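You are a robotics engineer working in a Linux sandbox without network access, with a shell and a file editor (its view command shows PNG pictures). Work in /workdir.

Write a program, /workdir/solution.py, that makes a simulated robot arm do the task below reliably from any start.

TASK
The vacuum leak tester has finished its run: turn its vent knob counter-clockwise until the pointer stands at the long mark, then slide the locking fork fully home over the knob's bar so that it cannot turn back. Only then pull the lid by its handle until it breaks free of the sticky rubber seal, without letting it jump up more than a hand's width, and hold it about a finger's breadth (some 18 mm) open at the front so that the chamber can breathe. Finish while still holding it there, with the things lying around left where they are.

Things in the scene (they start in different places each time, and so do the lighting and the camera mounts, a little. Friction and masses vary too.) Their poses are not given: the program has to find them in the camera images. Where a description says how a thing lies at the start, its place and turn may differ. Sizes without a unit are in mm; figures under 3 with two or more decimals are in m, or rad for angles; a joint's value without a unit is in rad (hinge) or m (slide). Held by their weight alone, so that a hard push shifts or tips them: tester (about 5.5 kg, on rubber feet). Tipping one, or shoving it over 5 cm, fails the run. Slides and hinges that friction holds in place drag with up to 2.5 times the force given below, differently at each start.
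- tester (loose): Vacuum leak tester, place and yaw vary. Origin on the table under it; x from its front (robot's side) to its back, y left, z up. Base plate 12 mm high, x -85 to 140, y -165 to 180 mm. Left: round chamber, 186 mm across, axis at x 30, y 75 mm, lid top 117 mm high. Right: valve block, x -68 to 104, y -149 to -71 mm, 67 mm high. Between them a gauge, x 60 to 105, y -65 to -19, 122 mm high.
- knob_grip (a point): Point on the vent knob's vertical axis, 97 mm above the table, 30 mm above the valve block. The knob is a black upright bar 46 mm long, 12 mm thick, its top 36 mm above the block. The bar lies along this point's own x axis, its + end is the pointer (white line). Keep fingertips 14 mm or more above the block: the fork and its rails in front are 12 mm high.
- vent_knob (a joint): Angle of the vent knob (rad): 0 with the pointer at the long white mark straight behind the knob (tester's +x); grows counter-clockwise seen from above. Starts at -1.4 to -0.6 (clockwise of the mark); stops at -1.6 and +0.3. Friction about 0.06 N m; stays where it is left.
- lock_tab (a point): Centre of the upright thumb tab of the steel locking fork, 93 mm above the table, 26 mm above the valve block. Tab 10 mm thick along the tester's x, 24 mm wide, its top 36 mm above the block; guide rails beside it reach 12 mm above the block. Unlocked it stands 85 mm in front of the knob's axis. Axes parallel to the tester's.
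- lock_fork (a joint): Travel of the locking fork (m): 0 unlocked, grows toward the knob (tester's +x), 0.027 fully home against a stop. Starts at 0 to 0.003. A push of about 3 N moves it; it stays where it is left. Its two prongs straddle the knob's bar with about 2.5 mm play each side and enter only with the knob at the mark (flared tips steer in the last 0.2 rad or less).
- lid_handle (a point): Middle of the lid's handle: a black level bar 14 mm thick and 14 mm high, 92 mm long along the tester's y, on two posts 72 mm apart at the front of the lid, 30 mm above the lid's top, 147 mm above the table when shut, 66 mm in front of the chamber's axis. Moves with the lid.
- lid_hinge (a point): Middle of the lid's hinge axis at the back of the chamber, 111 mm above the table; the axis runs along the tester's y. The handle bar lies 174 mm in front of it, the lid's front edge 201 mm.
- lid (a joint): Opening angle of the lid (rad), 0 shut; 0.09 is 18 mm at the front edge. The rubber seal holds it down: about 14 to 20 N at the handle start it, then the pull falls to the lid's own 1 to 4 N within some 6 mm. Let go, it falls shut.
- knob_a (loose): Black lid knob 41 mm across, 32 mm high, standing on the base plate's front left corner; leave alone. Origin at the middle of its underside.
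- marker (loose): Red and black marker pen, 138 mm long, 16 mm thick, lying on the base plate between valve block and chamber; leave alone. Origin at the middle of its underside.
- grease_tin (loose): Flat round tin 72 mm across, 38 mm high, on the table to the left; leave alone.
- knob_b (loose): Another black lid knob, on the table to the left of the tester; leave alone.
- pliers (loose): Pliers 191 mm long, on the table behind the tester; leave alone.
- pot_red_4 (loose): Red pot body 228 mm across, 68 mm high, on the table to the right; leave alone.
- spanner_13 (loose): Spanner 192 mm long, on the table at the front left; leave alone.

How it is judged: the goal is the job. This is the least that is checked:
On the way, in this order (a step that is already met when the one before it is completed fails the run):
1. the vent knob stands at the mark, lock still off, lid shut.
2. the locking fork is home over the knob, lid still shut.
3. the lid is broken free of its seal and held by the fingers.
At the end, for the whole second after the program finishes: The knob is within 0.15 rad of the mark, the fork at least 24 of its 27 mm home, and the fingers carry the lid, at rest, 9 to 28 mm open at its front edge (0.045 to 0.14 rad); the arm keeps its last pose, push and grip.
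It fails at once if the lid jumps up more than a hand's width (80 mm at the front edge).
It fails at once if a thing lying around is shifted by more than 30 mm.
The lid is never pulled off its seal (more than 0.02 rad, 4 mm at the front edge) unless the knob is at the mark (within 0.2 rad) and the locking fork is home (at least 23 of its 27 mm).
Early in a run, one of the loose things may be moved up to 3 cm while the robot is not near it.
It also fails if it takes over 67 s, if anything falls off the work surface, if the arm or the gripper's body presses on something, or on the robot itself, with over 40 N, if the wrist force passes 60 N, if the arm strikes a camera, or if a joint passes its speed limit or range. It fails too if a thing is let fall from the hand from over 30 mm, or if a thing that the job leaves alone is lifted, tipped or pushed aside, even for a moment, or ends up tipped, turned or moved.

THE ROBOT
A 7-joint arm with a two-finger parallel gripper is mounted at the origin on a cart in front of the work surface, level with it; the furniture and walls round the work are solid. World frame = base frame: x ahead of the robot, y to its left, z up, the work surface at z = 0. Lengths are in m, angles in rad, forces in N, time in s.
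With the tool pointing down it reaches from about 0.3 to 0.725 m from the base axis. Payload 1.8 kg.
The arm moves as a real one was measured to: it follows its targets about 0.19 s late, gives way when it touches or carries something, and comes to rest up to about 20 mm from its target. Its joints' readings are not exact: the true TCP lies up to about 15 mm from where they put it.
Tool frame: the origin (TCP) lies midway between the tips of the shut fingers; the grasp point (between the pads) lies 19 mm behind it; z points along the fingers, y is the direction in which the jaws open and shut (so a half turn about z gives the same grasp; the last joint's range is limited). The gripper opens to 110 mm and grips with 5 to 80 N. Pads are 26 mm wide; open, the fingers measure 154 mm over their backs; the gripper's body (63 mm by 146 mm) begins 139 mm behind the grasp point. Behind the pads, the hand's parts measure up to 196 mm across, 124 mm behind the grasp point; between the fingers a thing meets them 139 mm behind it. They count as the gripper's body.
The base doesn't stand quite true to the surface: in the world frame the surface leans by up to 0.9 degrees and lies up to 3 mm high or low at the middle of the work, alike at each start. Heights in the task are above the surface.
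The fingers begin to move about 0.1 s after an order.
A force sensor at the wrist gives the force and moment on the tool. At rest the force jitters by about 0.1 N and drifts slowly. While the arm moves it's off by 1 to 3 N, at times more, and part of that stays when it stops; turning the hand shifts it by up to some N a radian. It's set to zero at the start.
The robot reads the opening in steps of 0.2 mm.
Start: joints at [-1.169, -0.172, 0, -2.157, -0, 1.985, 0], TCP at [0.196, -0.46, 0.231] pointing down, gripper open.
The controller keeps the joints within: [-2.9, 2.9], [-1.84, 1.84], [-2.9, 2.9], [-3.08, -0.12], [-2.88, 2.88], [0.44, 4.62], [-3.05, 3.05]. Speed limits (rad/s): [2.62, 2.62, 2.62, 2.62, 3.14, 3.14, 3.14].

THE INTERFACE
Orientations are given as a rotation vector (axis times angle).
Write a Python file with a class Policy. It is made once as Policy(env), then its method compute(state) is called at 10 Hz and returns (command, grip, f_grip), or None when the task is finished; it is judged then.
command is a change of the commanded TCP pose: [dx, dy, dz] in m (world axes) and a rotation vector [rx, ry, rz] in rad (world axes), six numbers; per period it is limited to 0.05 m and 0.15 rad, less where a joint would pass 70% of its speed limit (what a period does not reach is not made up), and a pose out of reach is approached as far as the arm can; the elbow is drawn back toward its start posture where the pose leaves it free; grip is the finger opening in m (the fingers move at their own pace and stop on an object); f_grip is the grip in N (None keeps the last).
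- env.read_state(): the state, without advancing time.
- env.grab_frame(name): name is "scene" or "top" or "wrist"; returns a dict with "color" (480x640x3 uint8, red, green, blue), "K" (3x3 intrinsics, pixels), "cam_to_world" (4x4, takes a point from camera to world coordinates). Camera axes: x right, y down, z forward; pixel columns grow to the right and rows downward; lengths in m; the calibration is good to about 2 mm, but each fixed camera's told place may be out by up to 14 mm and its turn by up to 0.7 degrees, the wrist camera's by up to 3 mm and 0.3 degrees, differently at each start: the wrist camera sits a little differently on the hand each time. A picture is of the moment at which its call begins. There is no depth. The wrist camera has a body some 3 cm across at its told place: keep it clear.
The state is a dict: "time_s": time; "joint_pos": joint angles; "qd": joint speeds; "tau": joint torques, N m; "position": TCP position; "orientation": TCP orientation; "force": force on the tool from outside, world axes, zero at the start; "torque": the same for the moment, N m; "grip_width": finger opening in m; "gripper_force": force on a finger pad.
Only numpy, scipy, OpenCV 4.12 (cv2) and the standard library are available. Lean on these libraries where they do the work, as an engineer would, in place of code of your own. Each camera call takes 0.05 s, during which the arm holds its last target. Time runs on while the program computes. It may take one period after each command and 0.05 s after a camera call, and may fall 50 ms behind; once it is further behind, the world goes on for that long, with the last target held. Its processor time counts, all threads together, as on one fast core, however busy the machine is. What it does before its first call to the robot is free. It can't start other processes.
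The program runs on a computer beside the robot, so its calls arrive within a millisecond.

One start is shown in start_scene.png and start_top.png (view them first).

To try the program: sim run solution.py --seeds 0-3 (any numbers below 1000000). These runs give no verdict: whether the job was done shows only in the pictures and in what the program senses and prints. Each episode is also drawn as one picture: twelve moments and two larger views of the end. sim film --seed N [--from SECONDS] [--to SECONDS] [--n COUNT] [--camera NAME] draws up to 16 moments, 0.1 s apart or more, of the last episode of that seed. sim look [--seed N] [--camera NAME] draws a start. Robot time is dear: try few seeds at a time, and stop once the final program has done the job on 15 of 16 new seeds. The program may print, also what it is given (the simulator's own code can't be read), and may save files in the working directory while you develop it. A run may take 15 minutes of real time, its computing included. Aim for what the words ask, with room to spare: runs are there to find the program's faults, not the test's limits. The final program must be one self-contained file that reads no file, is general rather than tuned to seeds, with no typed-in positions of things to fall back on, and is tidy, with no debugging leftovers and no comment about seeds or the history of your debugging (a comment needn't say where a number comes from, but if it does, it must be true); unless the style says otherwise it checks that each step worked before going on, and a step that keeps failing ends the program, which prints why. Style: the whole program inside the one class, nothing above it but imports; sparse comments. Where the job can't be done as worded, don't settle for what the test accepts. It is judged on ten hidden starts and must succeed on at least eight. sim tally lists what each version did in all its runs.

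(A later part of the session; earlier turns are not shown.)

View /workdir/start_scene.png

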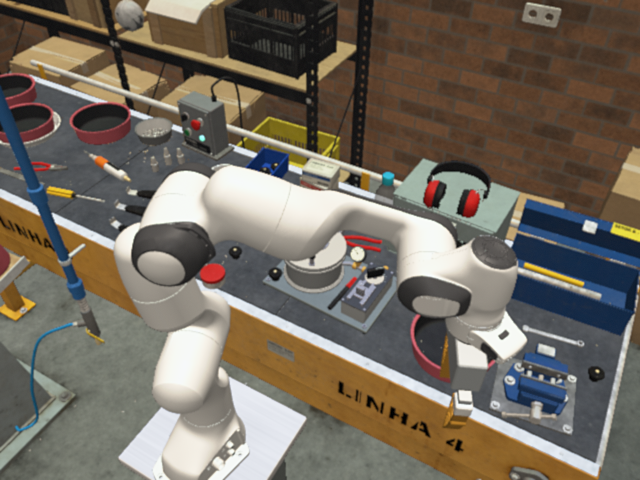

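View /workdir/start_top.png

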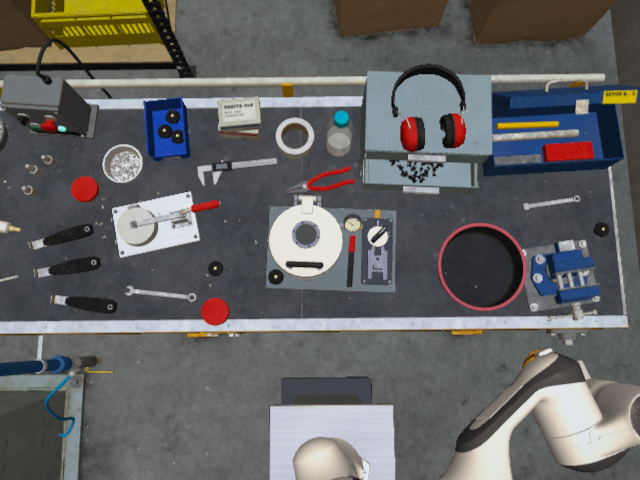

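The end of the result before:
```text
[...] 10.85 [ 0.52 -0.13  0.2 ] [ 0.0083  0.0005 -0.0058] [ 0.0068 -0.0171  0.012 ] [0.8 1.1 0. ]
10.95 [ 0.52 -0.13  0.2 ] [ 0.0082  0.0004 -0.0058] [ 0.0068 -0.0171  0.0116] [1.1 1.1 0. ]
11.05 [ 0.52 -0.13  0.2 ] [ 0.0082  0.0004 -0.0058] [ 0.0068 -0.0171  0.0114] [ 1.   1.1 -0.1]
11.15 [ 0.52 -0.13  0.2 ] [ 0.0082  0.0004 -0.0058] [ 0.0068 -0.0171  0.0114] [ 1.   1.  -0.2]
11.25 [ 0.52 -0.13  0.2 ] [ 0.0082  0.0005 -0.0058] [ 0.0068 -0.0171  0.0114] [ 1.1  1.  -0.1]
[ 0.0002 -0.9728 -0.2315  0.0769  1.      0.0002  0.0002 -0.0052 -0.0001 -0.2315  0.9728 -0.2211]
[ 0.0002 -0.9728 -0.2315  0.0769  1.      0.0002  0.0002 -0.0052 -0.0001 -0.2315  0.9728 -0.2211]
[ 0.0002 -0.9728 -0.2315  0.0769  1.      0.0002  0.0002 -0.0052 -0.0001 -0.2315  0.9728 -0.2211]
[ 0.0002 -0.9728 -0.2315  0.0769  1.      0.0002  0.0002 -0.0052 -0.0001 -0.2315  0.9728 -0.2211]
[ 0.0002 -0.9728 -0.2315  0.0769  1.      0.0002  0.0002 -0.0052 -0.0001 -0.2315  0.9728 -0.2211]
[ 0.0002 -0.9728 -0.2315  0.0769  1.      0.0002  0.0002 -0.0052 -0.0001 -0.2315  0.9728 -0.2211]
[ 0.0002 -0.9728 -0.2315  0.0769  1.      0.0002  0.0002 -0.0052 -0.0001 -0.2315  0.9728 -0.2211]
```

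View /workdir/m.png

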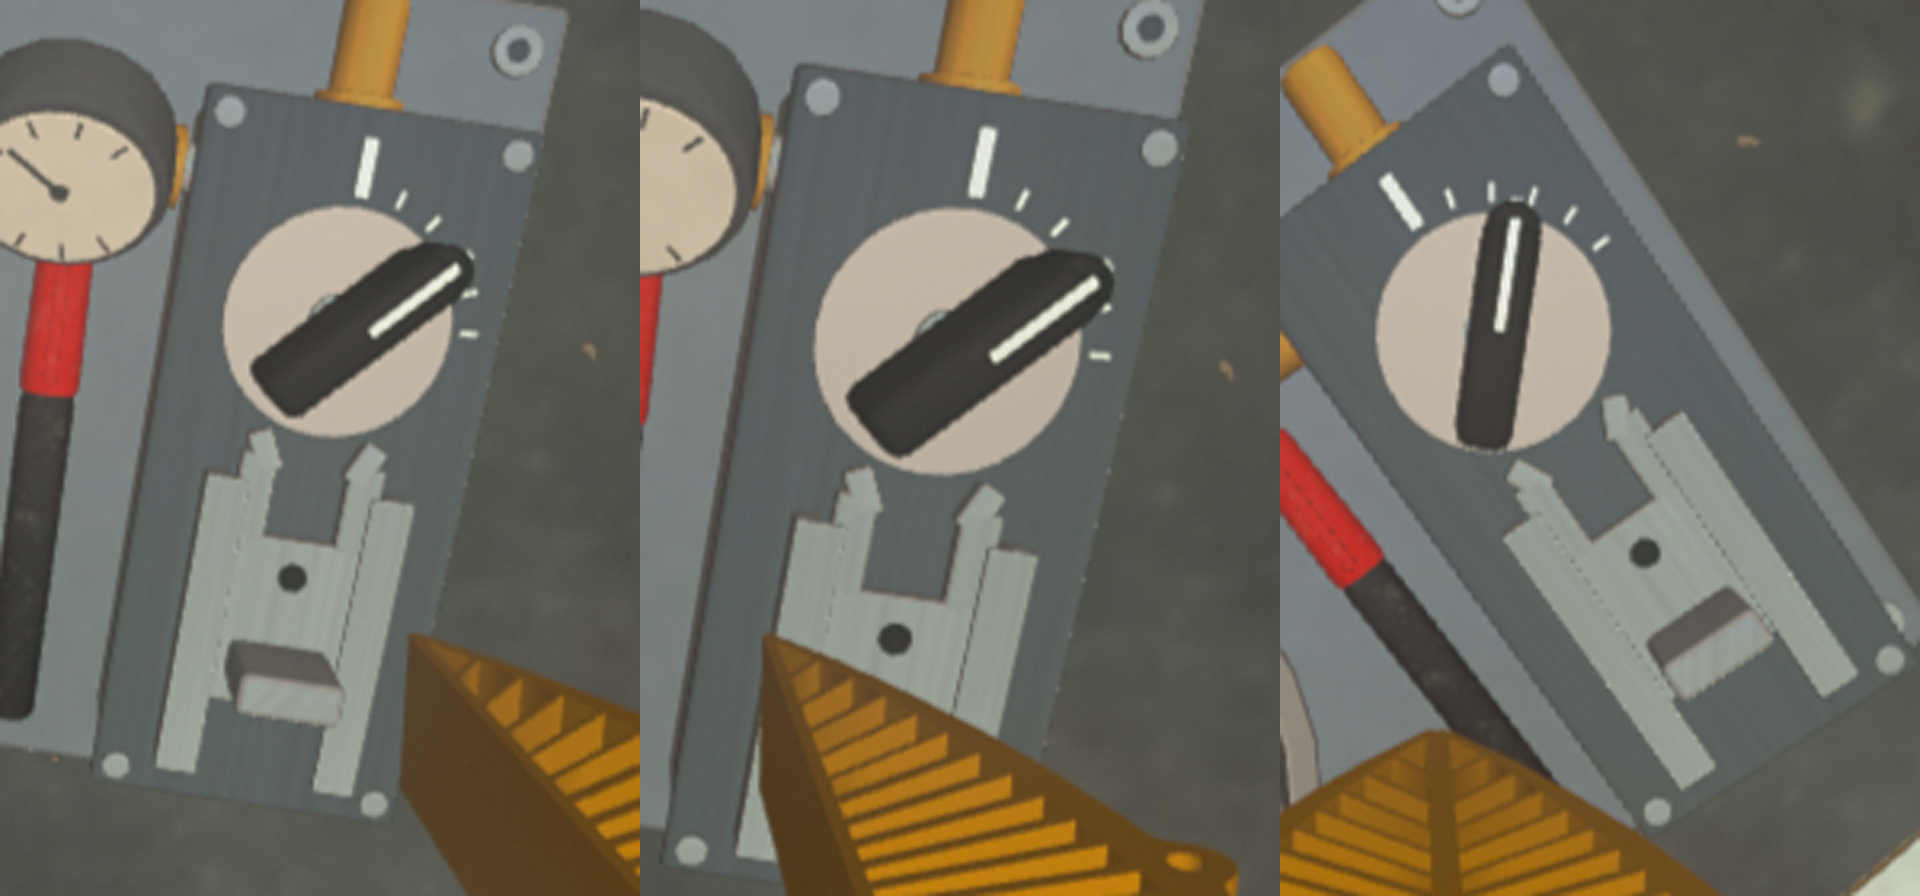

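```bash
cd /workdir; cat > meas.py <<'E'
import pickle,cv2,numpy as np
from scipy.spatial.transform import Rotation as R
from scipy.optimize import least_squares
np.set_printoptions(precision=4,suppress=True,linewidth=170)
o,l=pickle.load(open('d/e1.pkl','rb'))
w=[f for n,f,s in o if n=='wrist'][1:]
off={1:(0,320,60),2:(640,340,60),3:(1280,290,30)}
pts={'sBL':{1:(230,111),2:(822,97)},'sBR':{1:(518,156),2:(1159,148),3:(1504,79)},'sFL':{1:(116,765),2:(691,851),3:(1658,811)},'sFR':{1:(374,804),3:(1890,659)},
'dot':{1:(292,578),2:(895,638),3:(1645,553)},'dial':{1:(338,322),2:(948,341),3:(1493,332)},'m0':{1:(363,197),2:(977,197),3:(1417,227)},'m1':{1:(372,138),2:(989,127),3:(1385,177)},
'p0':{1:(372,334),2:(993,358),3:(1500,331)},'p1':{1:(459,268),2:(1097,281),3:(1515,218)},'cBL':{1:(209,83),2:(797,63)},'cBR':{1:(543,131),2:(1188,121),3:(1509,44)},'cFL':{1:(93,776),2:(663,864),3:(1648,836)},
'tab':{1:(289,701),3:(1724,656)}}
def pr(f,P):
    T=np.linalg.inv(f['cam_to_world']);q=(P@T[:3,:3].T+T[:3,3])@f['K'].T;return q[...,:2]/q[...,2:]
W={}
for k,d in pts.items():
    uv={i:np.array([(u-off[i][0]+.5)/3.2-.5+off[i][1],(v+.5)/3.2-.5+off[i][2]]) for i,(u,v) in d.items()}
    r=least_squares(lambda P:np.concatenate([pr(w[i],P)-uv[i] for i in uv]),[.55,-.1,.07]); W[k]=r.x; print(k,r.x,r.fun.round(1))
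E
python3 meas.py
```

```text
sBL [ 0.6239 -0.1772 -0.042 ] [-0.4 -0.9  0.4  0.8]
sBR [ 0.6069 -0.2283  0.0769] [-1.6 -1.1  1.3 -0.   0.9  0.7]
sFL [ 0.4603 -0.1369  0.0787] [-1.  -0.7  1.1 -0.1  0.4  0.7]
sFR [ 0.4523 -0.2013  0.086 ] [ 0.2 -0.8  0.4  0.7]
dot [ 0.5107 -0.1783  0.0865] [-1.2 -1.   1.   0.2  0.5  0.5]
dial [ 0.5701 -0.1886  0.0784] [-1.4 -1.1  1.2  0.2  0.6  0.6]
m0 [ 0.5982 -0.1926  0.0812] [-1.7 -0.9  1.4 -0.1  0.7  0.7]
m1 [ 0.6113 -0.1953  0.0763] [-1.4 -1.   1.2  0.1  0.6  0.6]
p0 [ 0.5706 -0.1891  0.1134] [-1.6 -1.1  1.3  0.3  0.6  0.5]
p1 [ 0.5839 -0.2066  0.1132] [-1.6 -1.1  1.3 -0.1  0.9  0.9]
cBL [ 0.63   -0.167  -0.0095] [-0.9 -1.1  0.8  1. ]
cBR [ 0.6119 -0.2347  0.0735] [-1.6 -0.5  1.1  0.   0.5  0.2]
cFL [ 0.4576 -0.1309  0.0794] [-1.2 -0.6  1.3 -0.1  0.3  0.7]
tab [ 0.4883 -0.1753  0.1119] [ 0.1 -0.3  0.1  0.2]
```

```bash
cd /workdir; cat > meas2.py <<'E'
import pickle,cv2,numpy as np
from scipy.spatial.transform import Rotation as R
from scipy.optimize import least_squares
from scipy.ndimage import map_coordinates
np.set_printoptions(precision=4,suppress=True,linewidth=170)
o,l=pickle.load(open('d/e1.pkl','rb'))
w=[f for n,f,s in o if n=='wrist'][1:]
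def pr(f,P):
    T=np.linalg.inv(f['cam_to_world']);q=(P@T[:3,:3].T+T[:3,3])@f['K'].T;return q[...,:2]/q[...,2:]
names='lidr winr winz winx dialx dialr dialz sxb sxf sy sr sz m0 m1 mw ringr ringz'.split()
m0=np.array([92,25,120,30,55,23,68,98,-62,33,3,68,80,93,1.5,36,120.])
def circ(x,y,z,r,n,s):
    a=np.arange(n)*2*np.pi/n;d=np.c_[np.cos(a),np.sin(a),0*a];return np.c_[[x,y,z]+r*d,d,np.full(n,s)]
def seg(a,b,nrm,n,s):
    return np.c_[np.linspace(a,b,n),np.tile(nrm,(n,1)),np.full(n,s)]
def model(m):
    lidr,winr,winz,winx,dialx,dialr,dialz,sxb,sxf,sy,sr,sz,a,b,mw,ringr,ringz=m
    L=[circ(30,75,117,lidr,90,-1),circ(winx,75,winz,winr,40,1),circ(winx,75,ringz,ringr,40,1),circ(dialx,-110,dialz,dialr,40,-1)]
    for x in(sxb,sxf):
        for y in(-110-sy,-110+sy):L.append(circ(x,y,sz,sr,8,-1))
    for s in(1,-1):L.append(seg([a+2,-110+s*mw,67],[b-2,-110+s*mw,67],[0,s,0],5,-1))
    L+=[seg([a,-110,67],[a,-110,67],[-1,0,0],1,-1),seg([b,-110,67],[b,-110,67],[1,0,0],1,-1)]
    L+=[seg([104,-145,67],[104,-122,67],[1,0,0],8,0),seg([104,-98,67],[104,-75,67],[1,0,0],8,0),seg([-68,-145,67],[-68,-75,67],[-1,0,0],12,0),seg([-60,-149,67],[100,-149,67],[0,-1,0],20,0),seg([-60,-71,67],[60,-71,67],[0,1,0],20,0)]
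    M=np.vstack(L);M[:,:3]/=1000;return M
def tf(p,P): return R.from_rotvec(p[3:]).apply(P)+p[:3]
yaw=-0.16;t=np.array([.5701,-.1886,.0784])-R.from_rotvec([0,0,yaw]).apply([.055,-.11,.068])
poses=np.tile(np.r_[t,0,0,yaw],(6,1));m=m0.copy()
def find(f,p,M,rg):
    g=cv2.GaussianBlur(f['color'].astype(np.float32).mean(2),(0,0),.7)
    hsv=cv2.cvtColor(f['color'],cv2.COLOR_RGB2HSV);bad=cv2.dilate((hsv[...,1]>150).astype(np.uint8),np.ones((5,5)));bad[385:]=1
    u=pr(f,tf(p,M[:,:3]));tg=np.cross([0,0,1],M[:,3:6]);d=pr(f,tf(p,M[:,:3]+tg*1e-4))-u;d/=np.linalg.norm(d,axis=1)[:,None];n=np.c_[-d[:,1],d[:,0]]
    n*=np.sign(((pr(f,tf(p,M[:,:3]+M[:,3:6]*1e-4))-u)*n).sum(1))[:,None]
    s=np.arange(-rg,rg+.01,.25);q=u[:,None]+s[None,:,None]*n[:,None]
    v=map_coordinates(g,[q[...,1],q[...,0]],order=3);b=map_coordinates(bad,[q[...,1],q[...,0]],order=0,cval=1).any(1)
    G=np.gradient(v,axis=1)*4;G=np.where(M[:,6:]==0,abs(G),G*M[:,6:]);k=G.argmax(1)
    ok=~b&(G.max(1)>3)&(k>0)&(k<len(s)-1);return q[np.arange(len(k)),k],n,ok
for it,rg in enumerate([12,10,8,6,4,3,2.5,2.5]):
    M=model(m);E=[find(f,p,M,rg) for f,p in zip(w,poses)]
    def res(x):
        M=model(x[36:]);P=x[:36].reshape(6,6)
        return np.concatenate([(((pr(f,tf(p,M[:,:3]))-e)*n).sum(1))[ok] for f,p,(e,n,ok) in zip(w,P,E)]+[(x[36:]-m0)*(.1 if it>1 else 2),P[:,3:5].ravel()*30])
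    r=least_squares(res,np.r_[poses.ravel(),m],loss='soft_l1',f_scale=.3,x_scale='jac',max_nfev=30);poses=r.x[:36].reshape(6,6);m=r.x[36:]
print(dict(zip(names,m.round(1).tolist())));print(poses,np.median(abs(r.fun)))
ims=[]
for f,p,(e,n,ok) in zip(w,poses,E):
    im=f['color'][...,::-1].copy()
    for u,k in zip(pr(f,tf(p,model(m)[:,:3])),ok):cv2.circle(im,tuple(int(a) for a in u.round()),1,(0,255,0) if k else (0,0,255),-1)
    ims.append(im)
cv2.imwrite('m.png',np.vstack([np.hstack(ims[:3]),np.hstack(ims[3:])]))
off={1:(0,320,60),2:(640,340,60),3:(1280,290,30)}
pts={'dot':{1:(292,578),2:(895,638),3:(1645,553)},'p0':{1:(372,334),2:(993,358),3:(1500,331)},'p1':{1:(459,268),2:(1097,281),3:(1515,218)},'tab':{1:(289,701),3:(1724,656)}}
for k,d in pts.items():
    uv={i:np.array([(u-off[i][0]+.5)/3.2-.5+off[i][1],(v+.5)/3.2-.5+off[i][2]]) for i,(u,v) in d.items()}
    r=least_squares(lambda P:np.concatenate([pr(w[i],tf(poses[i],P))-uv[i] for i in uv]),[0,-.1,.07]); print(k,r.x,r.fun.round(1))
E
python3 meas2.py
```

View /workdir/m.png

```text
{'lidr': 91.9, 'winr': 31.4, 'winz': 119.4, 'winx': 39.0, 'dialx': 54.8, 'dialr': 26.5, 'dialz': 70.5, 'sxb': 97.9, 'sxf': -62.3, 'sy': 33.1, 'sr': 3.3, 'sz': 69.9, 'm0': 83.7, 'm1': 97.2, 'mw': 1.6, 'ringr': 31.5, 'ringz': 119.3}
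[[ 0.5336 -0.0748  0.0099 -0.0069 -0.0073 -0.1678]
 [ 0.5335 -0.0723  0.0069 -0.0067 -0.0077 -0.1654]
 [ 0.5337 -0.0706  0.007  -0.0058 -0.006  -0.1625]
 [ 0.5348 -0.0713  0.0069 -0.0067 -0.0075 -0.1642]
 [ 0.5312 -0.0663  0.0121 -0.0091 -0.0064 -0.2658]
 [ 0.5242 -0.0657  0.0127 -0.0235 -0.0186 -0.358 ]] 0.24434354499854455
dot [-0.0052 -0.11    0.0779] [-0.1 -0.1 -0.   0.3 -0.  -0.2]
p0 [ 0.0561 -0.1109  0.1051] [-0.2  0.   0.   0.3 -0.1 -0.3]
p1 [ 0.0721 -0.1259  0.1051] [-0.1  0.   0.1 -0.1  0.1  0.1]
tab [-0.0296 -0.111   0.098 ] [-0.1  0.5 -0.2 -0.4]
```

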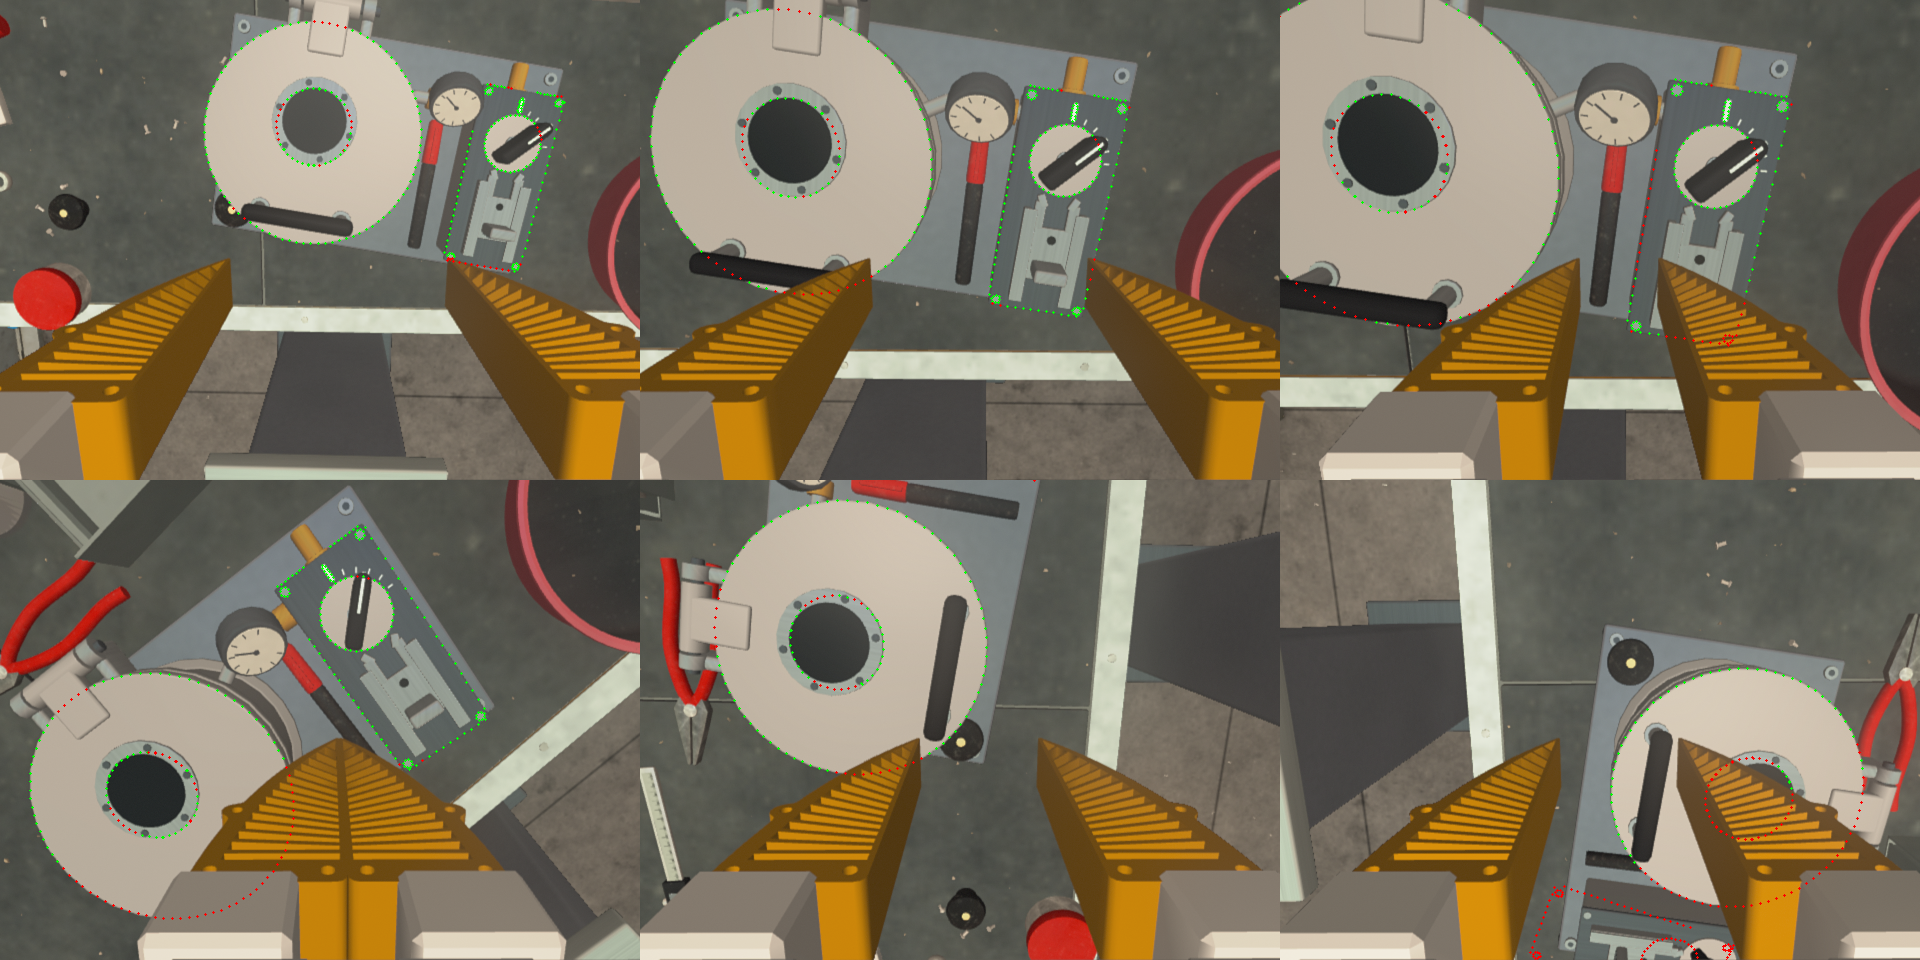

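```bash
cd /workdir; sed -i 's/m0=np.array(.*/m0=np.array([92,28,120,44,55,26.5,69,98,-62,33,3.3,69,84,97,1.6,36,120.,-36,7,147,46])/; s/ringr ringz'"'"'/ringr ringz hx hr hz hl'"'"'/; s/ringr,ringz=m/ringr,ringz,hx,hr,hz,hl=m/; s/    M=np.vstack(L)/    L+=[seg([hx+s*hr,50,hz],[hx+s*hr,100,hz],[s,0,0],14,1) for s in (1,-1)]+[seg([hx,75+s*hl,hz],[hx,75+s*hl,hz],[0,s,0],1,1) for s in (1,-1)]\n&/; s/\[12,10,8,6,4,3,2.5,2.5\]/[12,10,8,8,6,6,4,3,2.5,2.5]/' meas2.py; python3 meas2.py
```

View /workdir/m.png

```text
{'lidr': 91.9, 'winr': 26.8, 'winz': 121.2, 'winx': 43.9, 'dialx': 54.8, 'dialr': 26.5, 'dialz': 70.7, 'sxb': 97.9, 'sxf': -62.1, 'sy': 33.0, 'sr': 3.3, 'sz': 70.1, 'm0': 83.8, 'm1': 97.2, 'mw': 1.6, 'ringr': 36.0, 'ringz': 119.4, 'hx': -35.8, 'hr': 7.4, 'hz': 148.1, 'hl': 46.2}
[[ 0.5334 -0.0749  0.0098 -0.0102 -0.0052 -0.1681]
 [ 0.5333 -0.0723  0.007  -0.0078 -0.0054 -0.1651]
 [ 0.5334 -0.0706  0.0072 -0.0065 -0.0022 -0.1616]
 [ 0.5346 -0.0713  0.007  -0.0073 -0.0051 -0.164 ]
 [ 0.5387 -0.0708  0.0111 -0.0092 -0.015  -0.168 ]
 [ 0.5363 -0.0735  0.0113 -0.012  -0.012  -0.1647]] 0.24093613393476798
dot [-0.0052 -0.1101  0.0776] [-0.1 -0.1  0.   0.3 -0.  -0.2]
p0 [ 0.056  -0.111   0.1053] [-0.2  0.   0.   0.2 -0.1 -0.3]
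p1 [ 0.072  -0.126   0.1053] [-0.1  0.1  0.1 -0.2  0.1  0.1]
tab [-0.0296 -0.111   0.0979] [-0.1  0.5 -0.2 -0.4]
```

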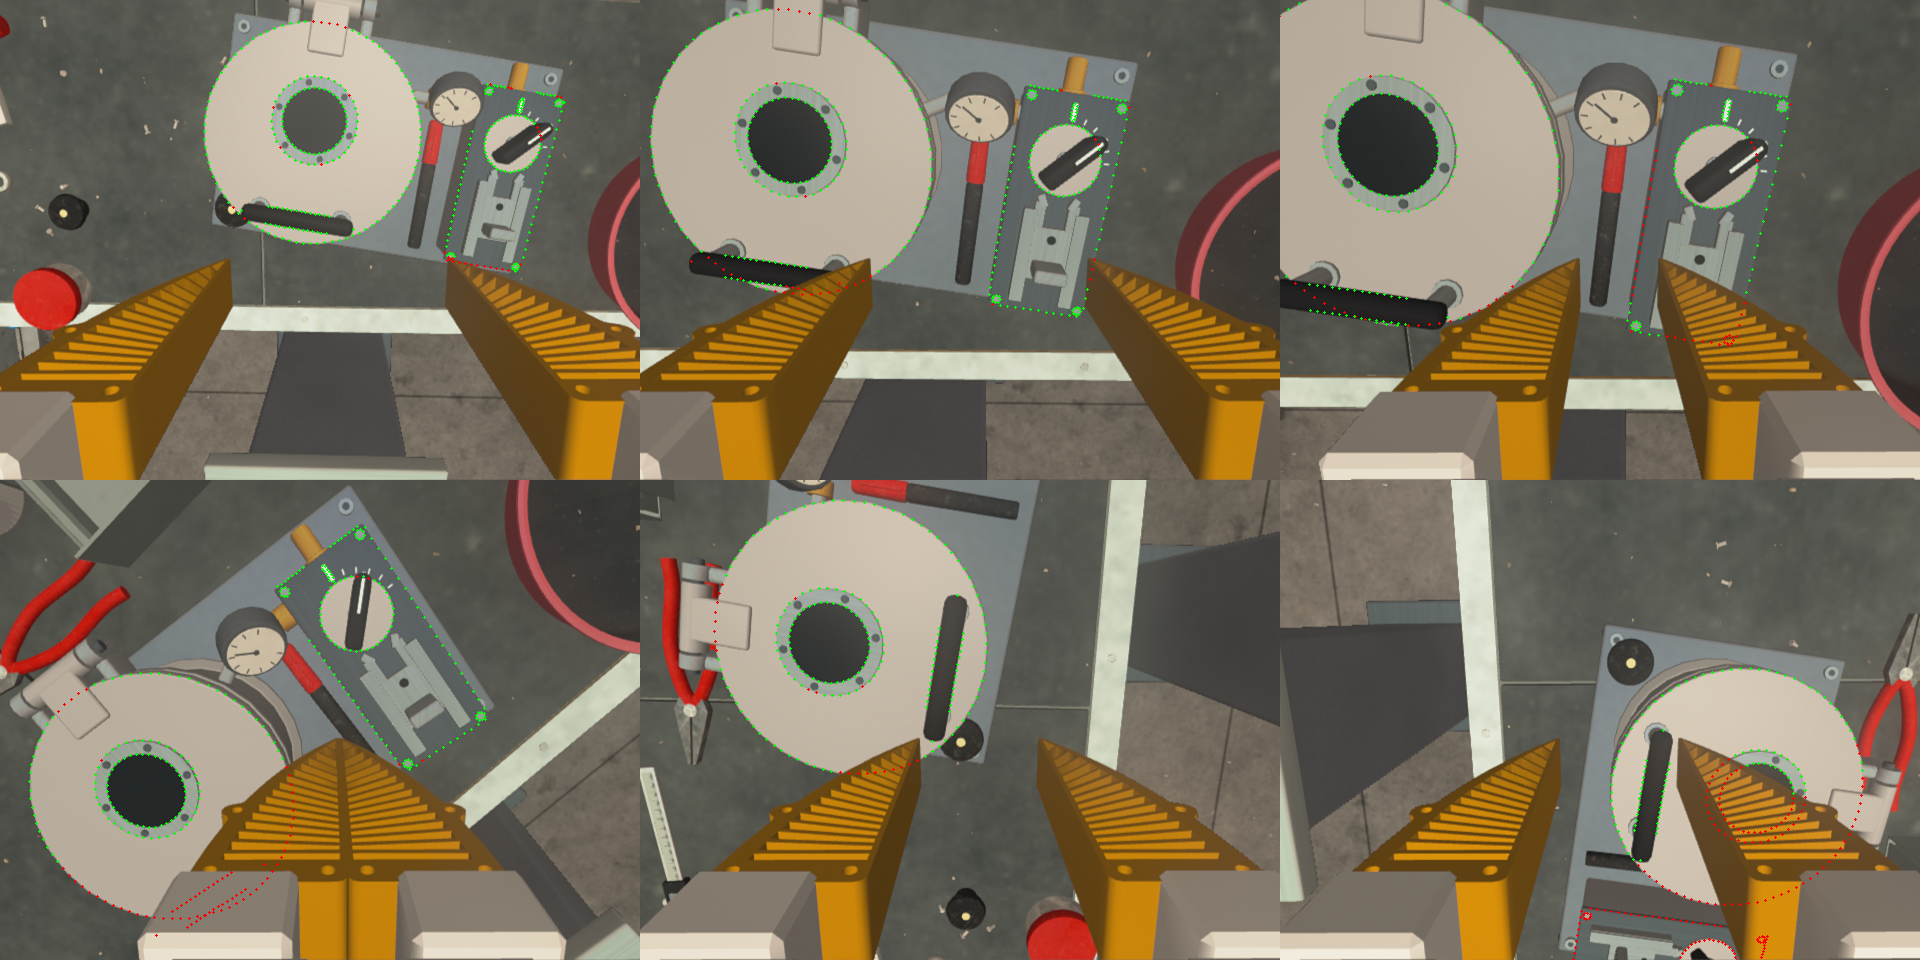

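```bash
cd /workdir; cat > solution.py <<'E'
from collections import deque

import cv2
import numpy as np
from scipy.ndimage import map_coordinates
from scipy.optimize import least_squares
from scipy.spatial.transform import Rotation


class Policy:
    """Vents the leak tester, locks its knob and holds its lid ajar.

    Poses are 4x4 matrices. The tester is measured again with the wrist camera
    before each contact, which cancels the errors of the joint readings.
    """

    class Failure(Exception):
        pass

    DT = 0.1

    # The tester's shape, in its own frame.
    LID = np.array([0.030, 0.075, 0.117])
    WINDOW = np.array([0.044, 0.075, 0.120])
    HANDLE = np.array([-0.036, 0.075, 0.147])
    HINGE = np.array([0.138, 0.075, 0.111])
    DIAL = np.array([0.055, -0.110, 0.069])
    POINTER = np.array([0.055, -0.110, 0.1035])
    FORK_DOT = np.array([-0.006, -0.110, 0.076])
    TAB_FACE = -0.035
    FORK_STROKE = 0.027
    LID_LENGTH = 0.201

    TIP_HEIGHT = 0.089
    HOVER_HEIGHT = 0.145
    TRAVEL_HEIGHT = 0.195
    PAD_OFFSET = 0.019
    PAD_HALF_WIDTH = 0.013
    KNOB_TOLERANCE = 0.06
    LID_AJAR = 0.09
    TRIES = 3

    def __init__(self, env):
        self.env = env
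        self.lid_edges, self.block_edges = self.edge_models()
        self.all_edges = np.vstack([self.lid_edges, self.block_edges])
        self.tester = None
        self.state = None
        self.goals = None
        self.grip, self.grip_force = 0.11, 20.0
        self.steps = self.job()

    def compute(self, state):
        self.state = state
        try:
            return next(self.steps), self.grip, self.grip_force
        except StopIteration:
            return None
        except self.Failure as failure:
            print(f"Giving up: {failure}")
            return None

    # The job

    def job(self):
        self.goals = deque([self.hand()] * 4, maxlen=4)
        yield from self.find_tester()
        yield from self.turn_knob()
        yield from self.slide_fork()
        yield from self.grasp_handle()
        yield from self.open_lid()

    def find_tester(self):
        for _ in range(self.TRIES):
            self.tester = self.search(self.env.grab_frame("top"))
            if self.tester is not None:
                break
            yield from self.wait(0.3)
        else:
            raise self.Failure("the top camera does not see the tester")
        yield from self.survey()

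    def survey(self):
        for height in (0.29, 0.33, 0.37):
            yield from self.move(self.over(-0.015, -0.01, height), speed=0.3)
            yield from self.wait(0.4)
            frame = self.env.grab_frame("wrist")
            guess = self.search(frame)
            pose = None if guess is None else self.fit(frame, guess, self.all_edges)
            if pose is not None:
                self.tester = pose
                self.frame = frame
                return
        raise self.Failure("the wrist camera does not recognise the tester")

    def look_from(self, x, y, z, yaw=0.0):
        """Go to a viewpoint over the tester and measure the tester's pose afresh."""
        for _ in range(self.TRIES):
            yield from self.move(self.over(x, y, z, yaw))
            yield from self.settle(0.004, 0.04, 0.8)
            self.frame = self.env.grab_frame("wrist")
            pose = self.fit(self.frame, self.tester, self.all_edges)
            if pose is not None:
                self.tester = pose
                return
            yield from self.rise(self.TRAVEL_HEIGHT)
            yield from self.survey()
        raise self.Failure("the tester cannot be measured from close by")

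    def turn_knob(self):
        x, y, _ = self.DIAL
        angle = self.knob_angle()
        for _ in range(self.TRIES):
            self.grip = 0.07
            yield from self.look_from(x, y, self.HOVER_HEIGHT, angle)
            angle = self.knob_angle()
            self.grip = 0.034
            yield from self.move(self.over(x, y, self.HOVER_HEIGHT - 0.02, angle))
            if (yield from self.descend(self.over(x, y, self.TIP_HEIGHT, angle))):
                if (yield from self.clamp(0.012, 25.0)):
                    yield from self.twist(self.over(x, y, self.TIP_HEIGHT))
                self.grip = 0.034
                yield from self.wait(0.5)
            yield from self.rise(self.HOVER_HEIGHT - 0.01)
            yield from self.look_at_fork()
            angle = self.knob_angle()
            if abs(angle) < self.KNOB_TOLERANCE:
                return
        raise self.Failure(f"the knob stays {angle:.2f} rad off the mark")

    def twist(self, goal):
        """Turn the held knob; the hand's position is left to give way."""
        yield from self.move(goal, turn_rate=0.8, stiff=np.zeros((3, 3)))
        yield from self.settle(np.inf, 0.01, 1.2, stiff=np.zeros((3, 3)))

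    def look_at_fork(self):
        self.grip = 0.07
        yield from self.look_from(self.TAB_FACE - 0.022, self.DIAL[1], self.HOVER_HEIGHT)

    def slide_fork(self):
        travel = self.fork_travel()
        for force in (13.0, 17.0, 21.0):
            start = self.TAB_FACE + travel - self.PAD_HALF_WIDTH - 0.009
            self.grip, self.grip_force = 0.0, 20.0
            if (yield from self.descend(self.over(start, self.DIAL[1], self.TIP_HEIGHT))):
                yield from self.push(self.tester[:3, 0], self.FORK_STROKE - travel + 0.04, force)
            yield from self.rise(self.HOVER_HEIGHT - 0.02)
            yield from self.look_at_fork()
            travel, angle = self.fork_travel(), self.knob_angle()
            if travel > self.FORK_STROKE - 0.0015:
                if abs(angle) > 2 * self.KNOB_TOLERANCE:
                    raise self.Failure(f"the knob is locked {angle:.2f} rad off the mark")
                return
        raise self.Failure(f"the fork stops at {travel * 1000:.0f} mm")

    def push(self, direction, distance, force):
        """Push along a line until something resists, then back away from it."""
        across = np.eye(3) - np.outer(direction, direction)
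        stride = 0.002
        zero = self.state["force"]
        for _ in range(int(distance / stride)):
            if (zero - self.state["force"]) @ direction > force:
                break
            yield self.track(self.transform(stride * direction) @ self.goals[-1], across)
        yield from self.wait(0.3)
        lead = (self.goals[-1][:3, 3] - self.state["position"]) @ direction
        yield from self.move(self.transform(-(lead + 0.008) * direction) @ self.goals[-1], stiff=across)
        yield from self.wait(0.2)

    def grasp_handle(self):
        x, y, z = self.HANDLE
        yaw = -np.pi / 2
        for _ in range(self.TRIES):
            self.grip = 0.07
            yield from self.rise(self.TRAVEL_HEIGHT - 0.01)
            yield from self.look_from(x, y, self.TRAVEL_HEIGHT, yaw)
            self.grip = 0.04
            if (yield from self.descend(self.over(x, y, z - self.PAD_OFFSET, yaw))):
                if (yield from self.clamp(0.014, 70.0)):
                    return
                self.grip = 0.04
                yield from self.wait(0.5)
        raise self.Failure("the handle cannot be grasped")

    def open_lid(self):
        pose = self.fit(self.env.grab_frame("wrist"), self.tester, self.lid_edges)
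        if pose is not None:
            self.tester = pose
        self.goals.extend([self.hand()] * 4)
        shut = self.hand()
        yield from self.break_seal(shut)
        aim = self.LID_AJAR
        for _ in range(self.TRIES):
            yield from self.move(self.swing(aim) @ shut, speed=0.03)
            yield from self.settle(0.0015, 0.02, 2.5)
            yield from self.wait(0.7)
            angle = self.lid_angle(aim)
            if abs(angle - self.LID_AJAR) < 0.015 and self.holds(0.014):
                print(f"Holding the lid {angle * self.LID_LENGTH * 1000:.0f} mm open.")
                return
            aim += np.clip(self.LID_AJAR - angle, -0.04, 0.04)
        raise self.Failure(f"the lid stays at {angle:.3f} rad")

    def break_seal(self, shut):
        """Pull slowly until the lid comes, then take the stretch out of the arm."""
        lift = (self.swing(0.02) @ shut - shut)[:3, 3]
        lift /= np.linalg.norm(lift)
        zero = self.state["force"]
        stride, pulled = 0.0015, 0.0
        while (risen := (self.state["position"] - shut[:3, 3]) @ lift) < 0.008:
            if not self.holds(0.014):
                raise self.Failure("the handle slipped from the fingers")
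            if (zero - self.state["force"]) @ lift > 38.0 or pulled > 0.07:
                raise self.Failure("the seal does not let go")
            pulled += stride
            yield np.r_[stride * lift, 0.0, 0.0, 0.0]
        self.goals.extend([self.transform(0.015 * lift) @ shut] * 4)
        yield np.r_[min(0.02 - pulled, 0.0) * lift, 0.0, 0.0, 0.0]
        yield from self.wait(0.5)

    def swing(self, angle):
        """The motion, in the world, of the lid opening by an angle."""
        hinge = self.apply(self.tester, self.HINGE)
        return self.transform(hinge, angle * self.tester[:3, 1]) @ self.transform(-hinge)

    # Arm and gripper

    def hand(self):
        return self.transform(self.state["position"], self.state["orientation"])

    def over(self, x, y, z, yaw=0.0):
        """Hand pose pointing down, with the fingertips at a place in the tester's frame."""
        return self.tester @ self.transform((x, y, z), (0, 0, yaw)) @ np.diag([1.0, -1.0, -1.0, 1.0])

    def track(self, goal, stiff=np.eye(3)):
        """One command toward a goal: its change plus an integral term against joint friction.

        The hand is compared with the goals of a moment ago, as the arm lags.
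        The matrix stiff picks the directions in which the position is corrected.
        """
        hand = self.hand()
        error = (self.gap(hand, self.goals[0]) + self.gap(hand, self.goals[1])) / 2
        error = np.r_[stiff @ np.clip(error[:3], -0.01, 0.01), np.clip(error[3:], -0.03, 0.03)]
        command = self.gap(self.goals[-1], goal) + 0.25 * error
        self.goals.append(goal)
        return command

    def move(self, goal, speed=0.2, turn_rate=0.9, stiff=np.eye(3), force_limit=np.inf):
        """Move smoothly in a straight line; returns False if stopped by the force limit."""
        start, zero = self.goals[-1], self.state["force"]
        gap = self.gap(start, goal)
        duration = 0.3 + max(np.linalg.norm(gap[:3]) / speed, np.linalg.norm(gap[3:]) / turn_rate)
        for phase in np.linspace(0, 1, int(duration / self.DT) + 2)[1:]:
            if np.linalg.norm(self.state["force"] - zero) > force_limit:
                return False
            yield self.track(self.nudge(start, gap * phase**2 * (3 - 2 * phase)), stiff)
        return True

    def settle(self, distance, turn, timeout, stiff=np.eye(3)):
        calm = 0
        for _ in range(round(timeout / self.DT)):
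            gap = self.gap(self.hand(), self.goals[-1])
            close = np.linalg.norm(gap[:3]) < distance and np.linalg.norm(gap[3:]) < turn
            calm = calm + 1 if close else 0
            if calm == 3:
                return
            yield self.track(self.goals[-1], stiff)

    def wait(self, duration):
        for _ in range(round(duration / self.DT)):
            self.goals.append(self.goals[-1])
            yield np.zeros(6)

    def rise(self, height):
        up = self.tester[:3, 2]
        lacking = height - (self.goals[-1] - self.tester)[:3, 3] @ up
        if lacking > 0:
            yield from self.move(self.transform(lacking * up) @ self.goals[-1])

    def descend(self, goal):
        """Lower the hand; returns False if the fingers land on something."""
        if not (yield from self.move(goal, speed=0.05, force_limit=10.0)):
            return False
        yield from self.settle(0.0015, 0.02, 2.0)
        return True

    def clamp(self, width, force):
        self.grip, self.grip_force = 0.0, force
        yield from self.wait(0.8)
        return self.holds(width)

    def holds(self, width):
        return abs(self.state["grip_width"] - width) < 0.005

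    # Vision

    def search(self, frame):
        """Rough pose of the tester anywhere in reach, or None: first the lid, then its heading."""
        pitch = 0.003
        grid = np.stack(np.meshgrid(np.arange(0.15, 0.95, pitch), np.arange(-0.6, 0.6, pitch), [self.LID[2]]), -1)[:, :, 0]
        gray = self.gray(frame)
        plan = self.sample(gray, frame, grid)
        radius = np.hypot(*np.mgrid[-36:37, -36:37]) * pitch
        disc = ((radius < 0.092) & (radius > 0.027)).astype(np.float32)
        _, match, _, (column, row) = cv2.minMaxLoc(cv2.matchTemplate(plan, disc, cv2.TM_CCOEFF_NORMED))
        if match < 0.5:
            return None
        centre = grid[row + 36, column + 36]

        handle = self.HANDLE + np.outer(np.linspace(-0.04, 0.04, 17), (0, 1, 0))
        dial = self.circle(self.DIAL, 0.02, 16, 0)[:, :3]
        window = self.circle(self.WINDOW, 0.022, 16, 0)[:, :3]

        def likeness(pose):
            bright, *dark = (self.sample(gray, frame, self.apply(pose, part)).mean() for part in (dial, handle, window))
            return bright - sum(dark)

        return max((self.transform(centre, (0, 0, yaw)) @ self.transform(-self.LID)
                    for yaw in np.arange(-1.2, 1.2, 0.02)), key=likeness)

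    def fit(self, frame, guess, edges):
        """Pose that lays the model's edges on those in a wrist picture, or None."""
        gray = self.gray(frame)
        fingers = cv2.inRange(cv2.cvtColor(frame["color"], cv2.COLOR_RGB2HSV), (5, 150, 30), (30, 255, 255))
        hidden = cv2.dilate(fingers, np.ones((5, 5), np.uint8))
        hidden[380:] = 255
        pivot = edges[:, :3].mean(axis=0)
        restraint = np.array([30.0, 30.0, 30.0, 60.0, 60.0, 10.0])

        def posed(change):
            return guess @ self.transform(pivot + change[:3], change[3:]) @ self.transform(-pivot)

        def misfit(change):
            pixels = self.project(frame, self.apply(posed(change), points))
            return np.r_[((pixels - found) * normals).sum(axis=1), change * restraint]

        change = np.zeros(6)
        for reach in (16, 10, 6, 3, 3):
            points, found, normals, visible = self.find_edges(frame, gray, hidden, posed(change), edges, reach)
            if len(points) < 30:
                return None
            solution = least_squares(misfit, change, loss="cauchy", f_scale=reach / 6, x_scale="jac", max_nfev=8)
            change = solution.x
        agreeing = np.sum(np.abs(solution.fun[:-6]) < 1.2)
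        return posed(change) if agreeing > 0.6 * visible else None

    def find_edges(self, frame, gray, hidden, pose, edges, reach):
        """Look across each model edge for the strongest step in brightness of the right sign."""
        points, outward, sign = edges[:, :3], edges[:, 3:6], edges[:, 6:]
        pixels = self.project(frame, self.apply(pose, points))
        normals = self.project(frame, self.apply(pose, points + 1e-4 * outward)) - pixels
        normals /= np.linalg.norm(normals, axis=1, keepdims=True)
        lines = pixels[:, None] + np.arange(-reach, reach + 0.1, 0.25)[:, None] * normals[:, None]
        where = [lines[..., 1], lines[..., 0]]
        visible = ~map_coordinates(hidden, where, order=0, cval=255).any(axis=1)
        profile = map_coordinates(gray, where, order=1)
        rise = (profile[:, 4:] - profile[:, :-4]) * sign
        best = rise.argmax(axis=1)
        good = visible & (rise.max(axis=1) > 4) & (best > 0) & (best < rise.shape[1] - 1)
        return points[good], lines[good, best[good] + 2], normals[good], visible.sum()

    def knob_angle(self):
        """Direction of the white line on the black bar."""
        gray = self.gray(self.frame)
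        angle, shift, along, side = np.meshgrid(
            np.arange(-1.7, 0.4, 0.008), np.arange(-0.002, 0.0021, 0.0004),
            np.linspace(0.003, 0.021, 10), (-0.003, 0.0, 0.003), indexing="ij")
        line = (along + 1j * (shift + side)) * np.exp(1j * angle)
        points = self.POINTER + np.stack([line.real, line.imag, np.zeros(line.shape)], -1)
        level = self.sample(gray, self.frame, self.apply(self.tester, points))
        contrast = (level[..., 1] - np.maximum(level[..., 0], level[..., 2])).mean(axis=2).max(axis=1)
        if contrast.max() < 40:
            raise self.Failure("the knob's pointer cannot be seen")
        return angle[contrast > 0.97 * contrast.max(), 0, 0, 0].mean()

    def fork_travel(self):
        """Place of the dark dot on the fork."""
        gray = self.gray(self.frame)
        travel = np.arange(-0.004, 0.032, 0.0002)
        slide = np.outer(travel, (1, 0, 0))[:, None]
        inside, outside = (
            self.sample(gray, self.frame, self.apply(self.tester, self.circle(self.FORK_DOT, radius, 16, 0)[:, :3] + slide))
            for radius in (0.002, 0.0045))
        contrast = (outside - inside).mean(axis=1)
        if contrast.max() < 20:
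            raise self.Failure("the fork cannot be seen")
        return travel[contrast > 0.9 * contrast.max()].mean()

    def lid_angle(self, expected):
        """Opening of the lid, from how far the camera sees its handle raised."""
        frame = self.env.grab_frame("wrist")
        for guess in (expected, expected / 2, 0.0):
            lid = self.fit(frame, self.swing(guess) @ self.tester, self.lid_edges)
            if lid is not None:
                arm = self.apply(np.linalg.inv(self.tester) @ lid, self.HANDLE) - self.HINGE
                shut = self.HANDLE - self.HINGE
                return np.arcsin(arm[2] / np.linalg.norm(shut)) - np.arcsin(shut[2] / np.linalg.norm(shut))
        raise self.Failure("the lid cannot be seen")

    def edge_models(self):
        """Edges of the lid and the valve block: rows of point, outward normal, sign of the step."""
        lid = [self.circle(self.LID, 0.0923, 90, -1)[4:-3],
               self.circle(self.WINDOW, 0.027, 40, 1),
               self.circle(self.WINDOW - (0, 0, 0.001), 0.036, 20, 1),
               self.stripe(self.HANDLE, (0, 0.03, 0), (0.0074, 0, 0), 16, 1)]
        block = [self.circle(self.DIAL, 0.0265, 48, -1),
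                 self.stripe((0.0905, -0.110, 0.067), (0.005, 0, 0), (0, 0.0016, 0), 5, -1)]
        block += [self.circle((x, y, 0.0685), 0.0033, 8, -1) for x in (-0.062, 0.098) for y in (-0.143, -0.077)]
        return np.vstack(lid), np.vstack(block)

    @staticmethod
    def circle(centre, radius, count, sign):
        angle = np.linspace(0, 2 * np.pi, count, endpoint=False)
        outward = np.c_[np.cos(angle), np.sin(angle), np.zeros(count)]
        return np.c_[centre + radius * outward, outward, np.full(count, sign)]

    @staticmethod
    def stripe(centre, half_length, half_width, count, sign):
        middle = centre + np.outer(np.linspace(-1, 1, count), half_length)
        sides = np.repeat([half_width, np.negative(half_width)], count, axis=0)
        return np.c_[np.vstack([middle, middle]) + sides, sides / np.linalg.norm(half_width), np.full(2 * count, sign)]

    @staticmethod
    def gray(frame):
        return cv2.GaussianBlur(cv2.cvtColor(frame["color"], cv2.COLOR_RGB2GRAY).astype(np.float32), (0, 0), 0.7)

    def project(self, frame, points):
        rays = self.apply(np.linalg.inv(frame["cam_to_world"]), points) @ frame["K"].T
        return rays[..., :2] / rays[..., 2:]

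    def sample(self, gray, frame, points):
        pixels = self.project(frame, points)
        return map_coordinates(gray, [pixels[..., 1], pixels[..., 0]], order=1, cval=gray.mean())

    # Poses

    @staticmethod
    def transform(position, rotvec=(0.0, 0.0, 0.0)):
        pose = np.eye(4)
        pose[:3, :3] = cv2.Rodrigues(np.array(rotvec, float))[0]
        pose[:3, 3] = position
        return pose

    @staticmethod
    def apply(pose, points):
        return points @ pose[:3, :3].T + pose[:3, 3]

    @staticmethod
    def gap(start, end):
        """Shift and rotation vector, in world axes, from one pose to another."""
        turn = Rotation.from_matrix(end[:3, :3] @ start[:3, :3].T)
        return np.r_[end[:3, 3] - start[:3, 3], turn.as_rotvec()]

    def nudge(self, pose, gap):
        return self.transform(pose[:3, 3] + gap[:3], gap[3:]) @ self.transform(-pose[:3, 3]) @ pose
E
cat > wrap.txt <<'E'

import pickle,time,os
np.set_printoptions(precision=4,suppress=True,linewidth=170)
Base=Policy
class Policy(Base):
    def __init__(s,env):
        super().__init__(env); s.log=[]; s.fits=[]
        for n in ('find_tester','turn_knob','slide_fork','grasp_handle','open_lid','descend','twist','push','clamp','break_seal'):
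            s.wrapgen(n)
    def wrapgen(s,n):
        f=getattr(s,n)
        def g(*a,**k):
            t=s.state['time_s']; r=yield from f(*a,**k)
            h=np.linalg.inv(s.tester)@s.hand()
            print(f"{n} {t:.1f}-{s.state['time_s']:.1f}",r,'tcp',(h[:3,3]*1000).round(1),'F',s.state['force'].round(1),'w',round(s.state['grip_width']*1000,1)); return r
        setattr(s,n,g)
    def fit(s,fr,g,e):
        t=time.process_time(); p=super().fit(fr,g,e); s.fits.append((s.state,fr,g,e,p))
        print('  fit',round(s.state['time_s'],1),None if p is None else s.gap(g,p),round(time.process_time()-t,3)); return p
    def knob_angle(s):
        a=super().knob_angle(); print('  knob',round(a,3)); return a
    def fork_travel(s):
        a=super().fork_travel(); print('  fork',round(a,4)); return a
    def lid_angle(s,e):
        a=super().lid_angle(e); print('  lid',round(a,4)); return a
    def compute(s,st):
        r=super().compute(st); s.log.append((st,r,s.goals[-1],s.tester))
        if r is None:
            n=f"d/r{len(os.listdir('d')):03d}_{int(abs(s.tester[0,3])*1e5)}.pkl"; pickle.dump((s.log,s.fits),open(n,'wb')); print(n)
        return r
E
cat > off.py <<'E'
import pickle,cv2,numpy as np,time
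from solution import Policy
np.set_printoptions(precision=4,suppress=True,linewidth=170)
o,l=pickle.load(open('d/e1.pkl','rb'));P=Policy(None)
w=[f for n,f,s in o if n=='wrist'][1:]
t=time.time();T=P.search(o[0][1]);print(P.gap(np.eye(4),T),time.time()-t)
for i in range(1,7):
    f=dict(o[0][1],color=cv2.imread(f'pics/look_{i}.png')[...,::-1].copy());print(P.gap(np.eye(4),P.search(f)))
T=P.search(w[0]);print(P.gap(np.eye(4),T))
for i,f in enumerate(w):
    t=time.time();T=P.fit(f,T,P.all_edges);print(P.gap(np.eye(4),T),time.time()-t)
    P.tester=T;P.frame=f
    if i<4:print(P.knob_angle(),P.fork_travel(),time.time()-t)
E
python3 off.py
```

```text
[ 0.5241 -0.0414  0.      0.      0.     -0.18  ] 0.0721273422241211
[ 0.5241 -0.0414  0.      0.      0.     -0.18  ]
[0.4758 0.0115 0.     0.     0.     0.14  ]
[0.5222 0.0449 0.     0.     0.     0.12  ]
[0.4583 0.1058 0.     0.     0.     0.26  ]
[ 0.4567 -0.0247  0.      0.      0.     -0.34  ]
[ 0.4727 -0.0056  0.      0.      0.     -0.1   ]
[ 0.5427 -0.0708  0.      0.      0.     -0.26  ]
[ 0.5332 -0.0758  0.0093 -0.0201 -0.0047 -0.1683] 0.029137611389160156
-0.7559999999999991 0.0009000000000000021 0.055375099182128906
[ 0.5327 -0.073   0.0076 -0.0179 -0.0018 -0.1636] 0.02695918083190918
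-0.7559999999999991 0.0009000000000000021 0.04935503005981445
[ 0.533  -0.0712  0.0079 -0.0166  0.001  -0.1614] 0.03153848648071289
-0.7559999999999991 0.0009000000000000021 0.054241180419921875
[ 0.5338 -0.0717  0.0081 -0.0139  0.0016 -0.162 ] 0.02620077133178711
-0.7599999999999992 0.0008000000000000021 0.04821419715881348
[ 0.5387 -0.071   0.0106 -0.0113 -0.0104 -0.1649] 0.025139570236206055
[ 0.5367 -0.0745  0.0108 -0.0155 -0.0121 -0.1648] 0.03979015350341797
```

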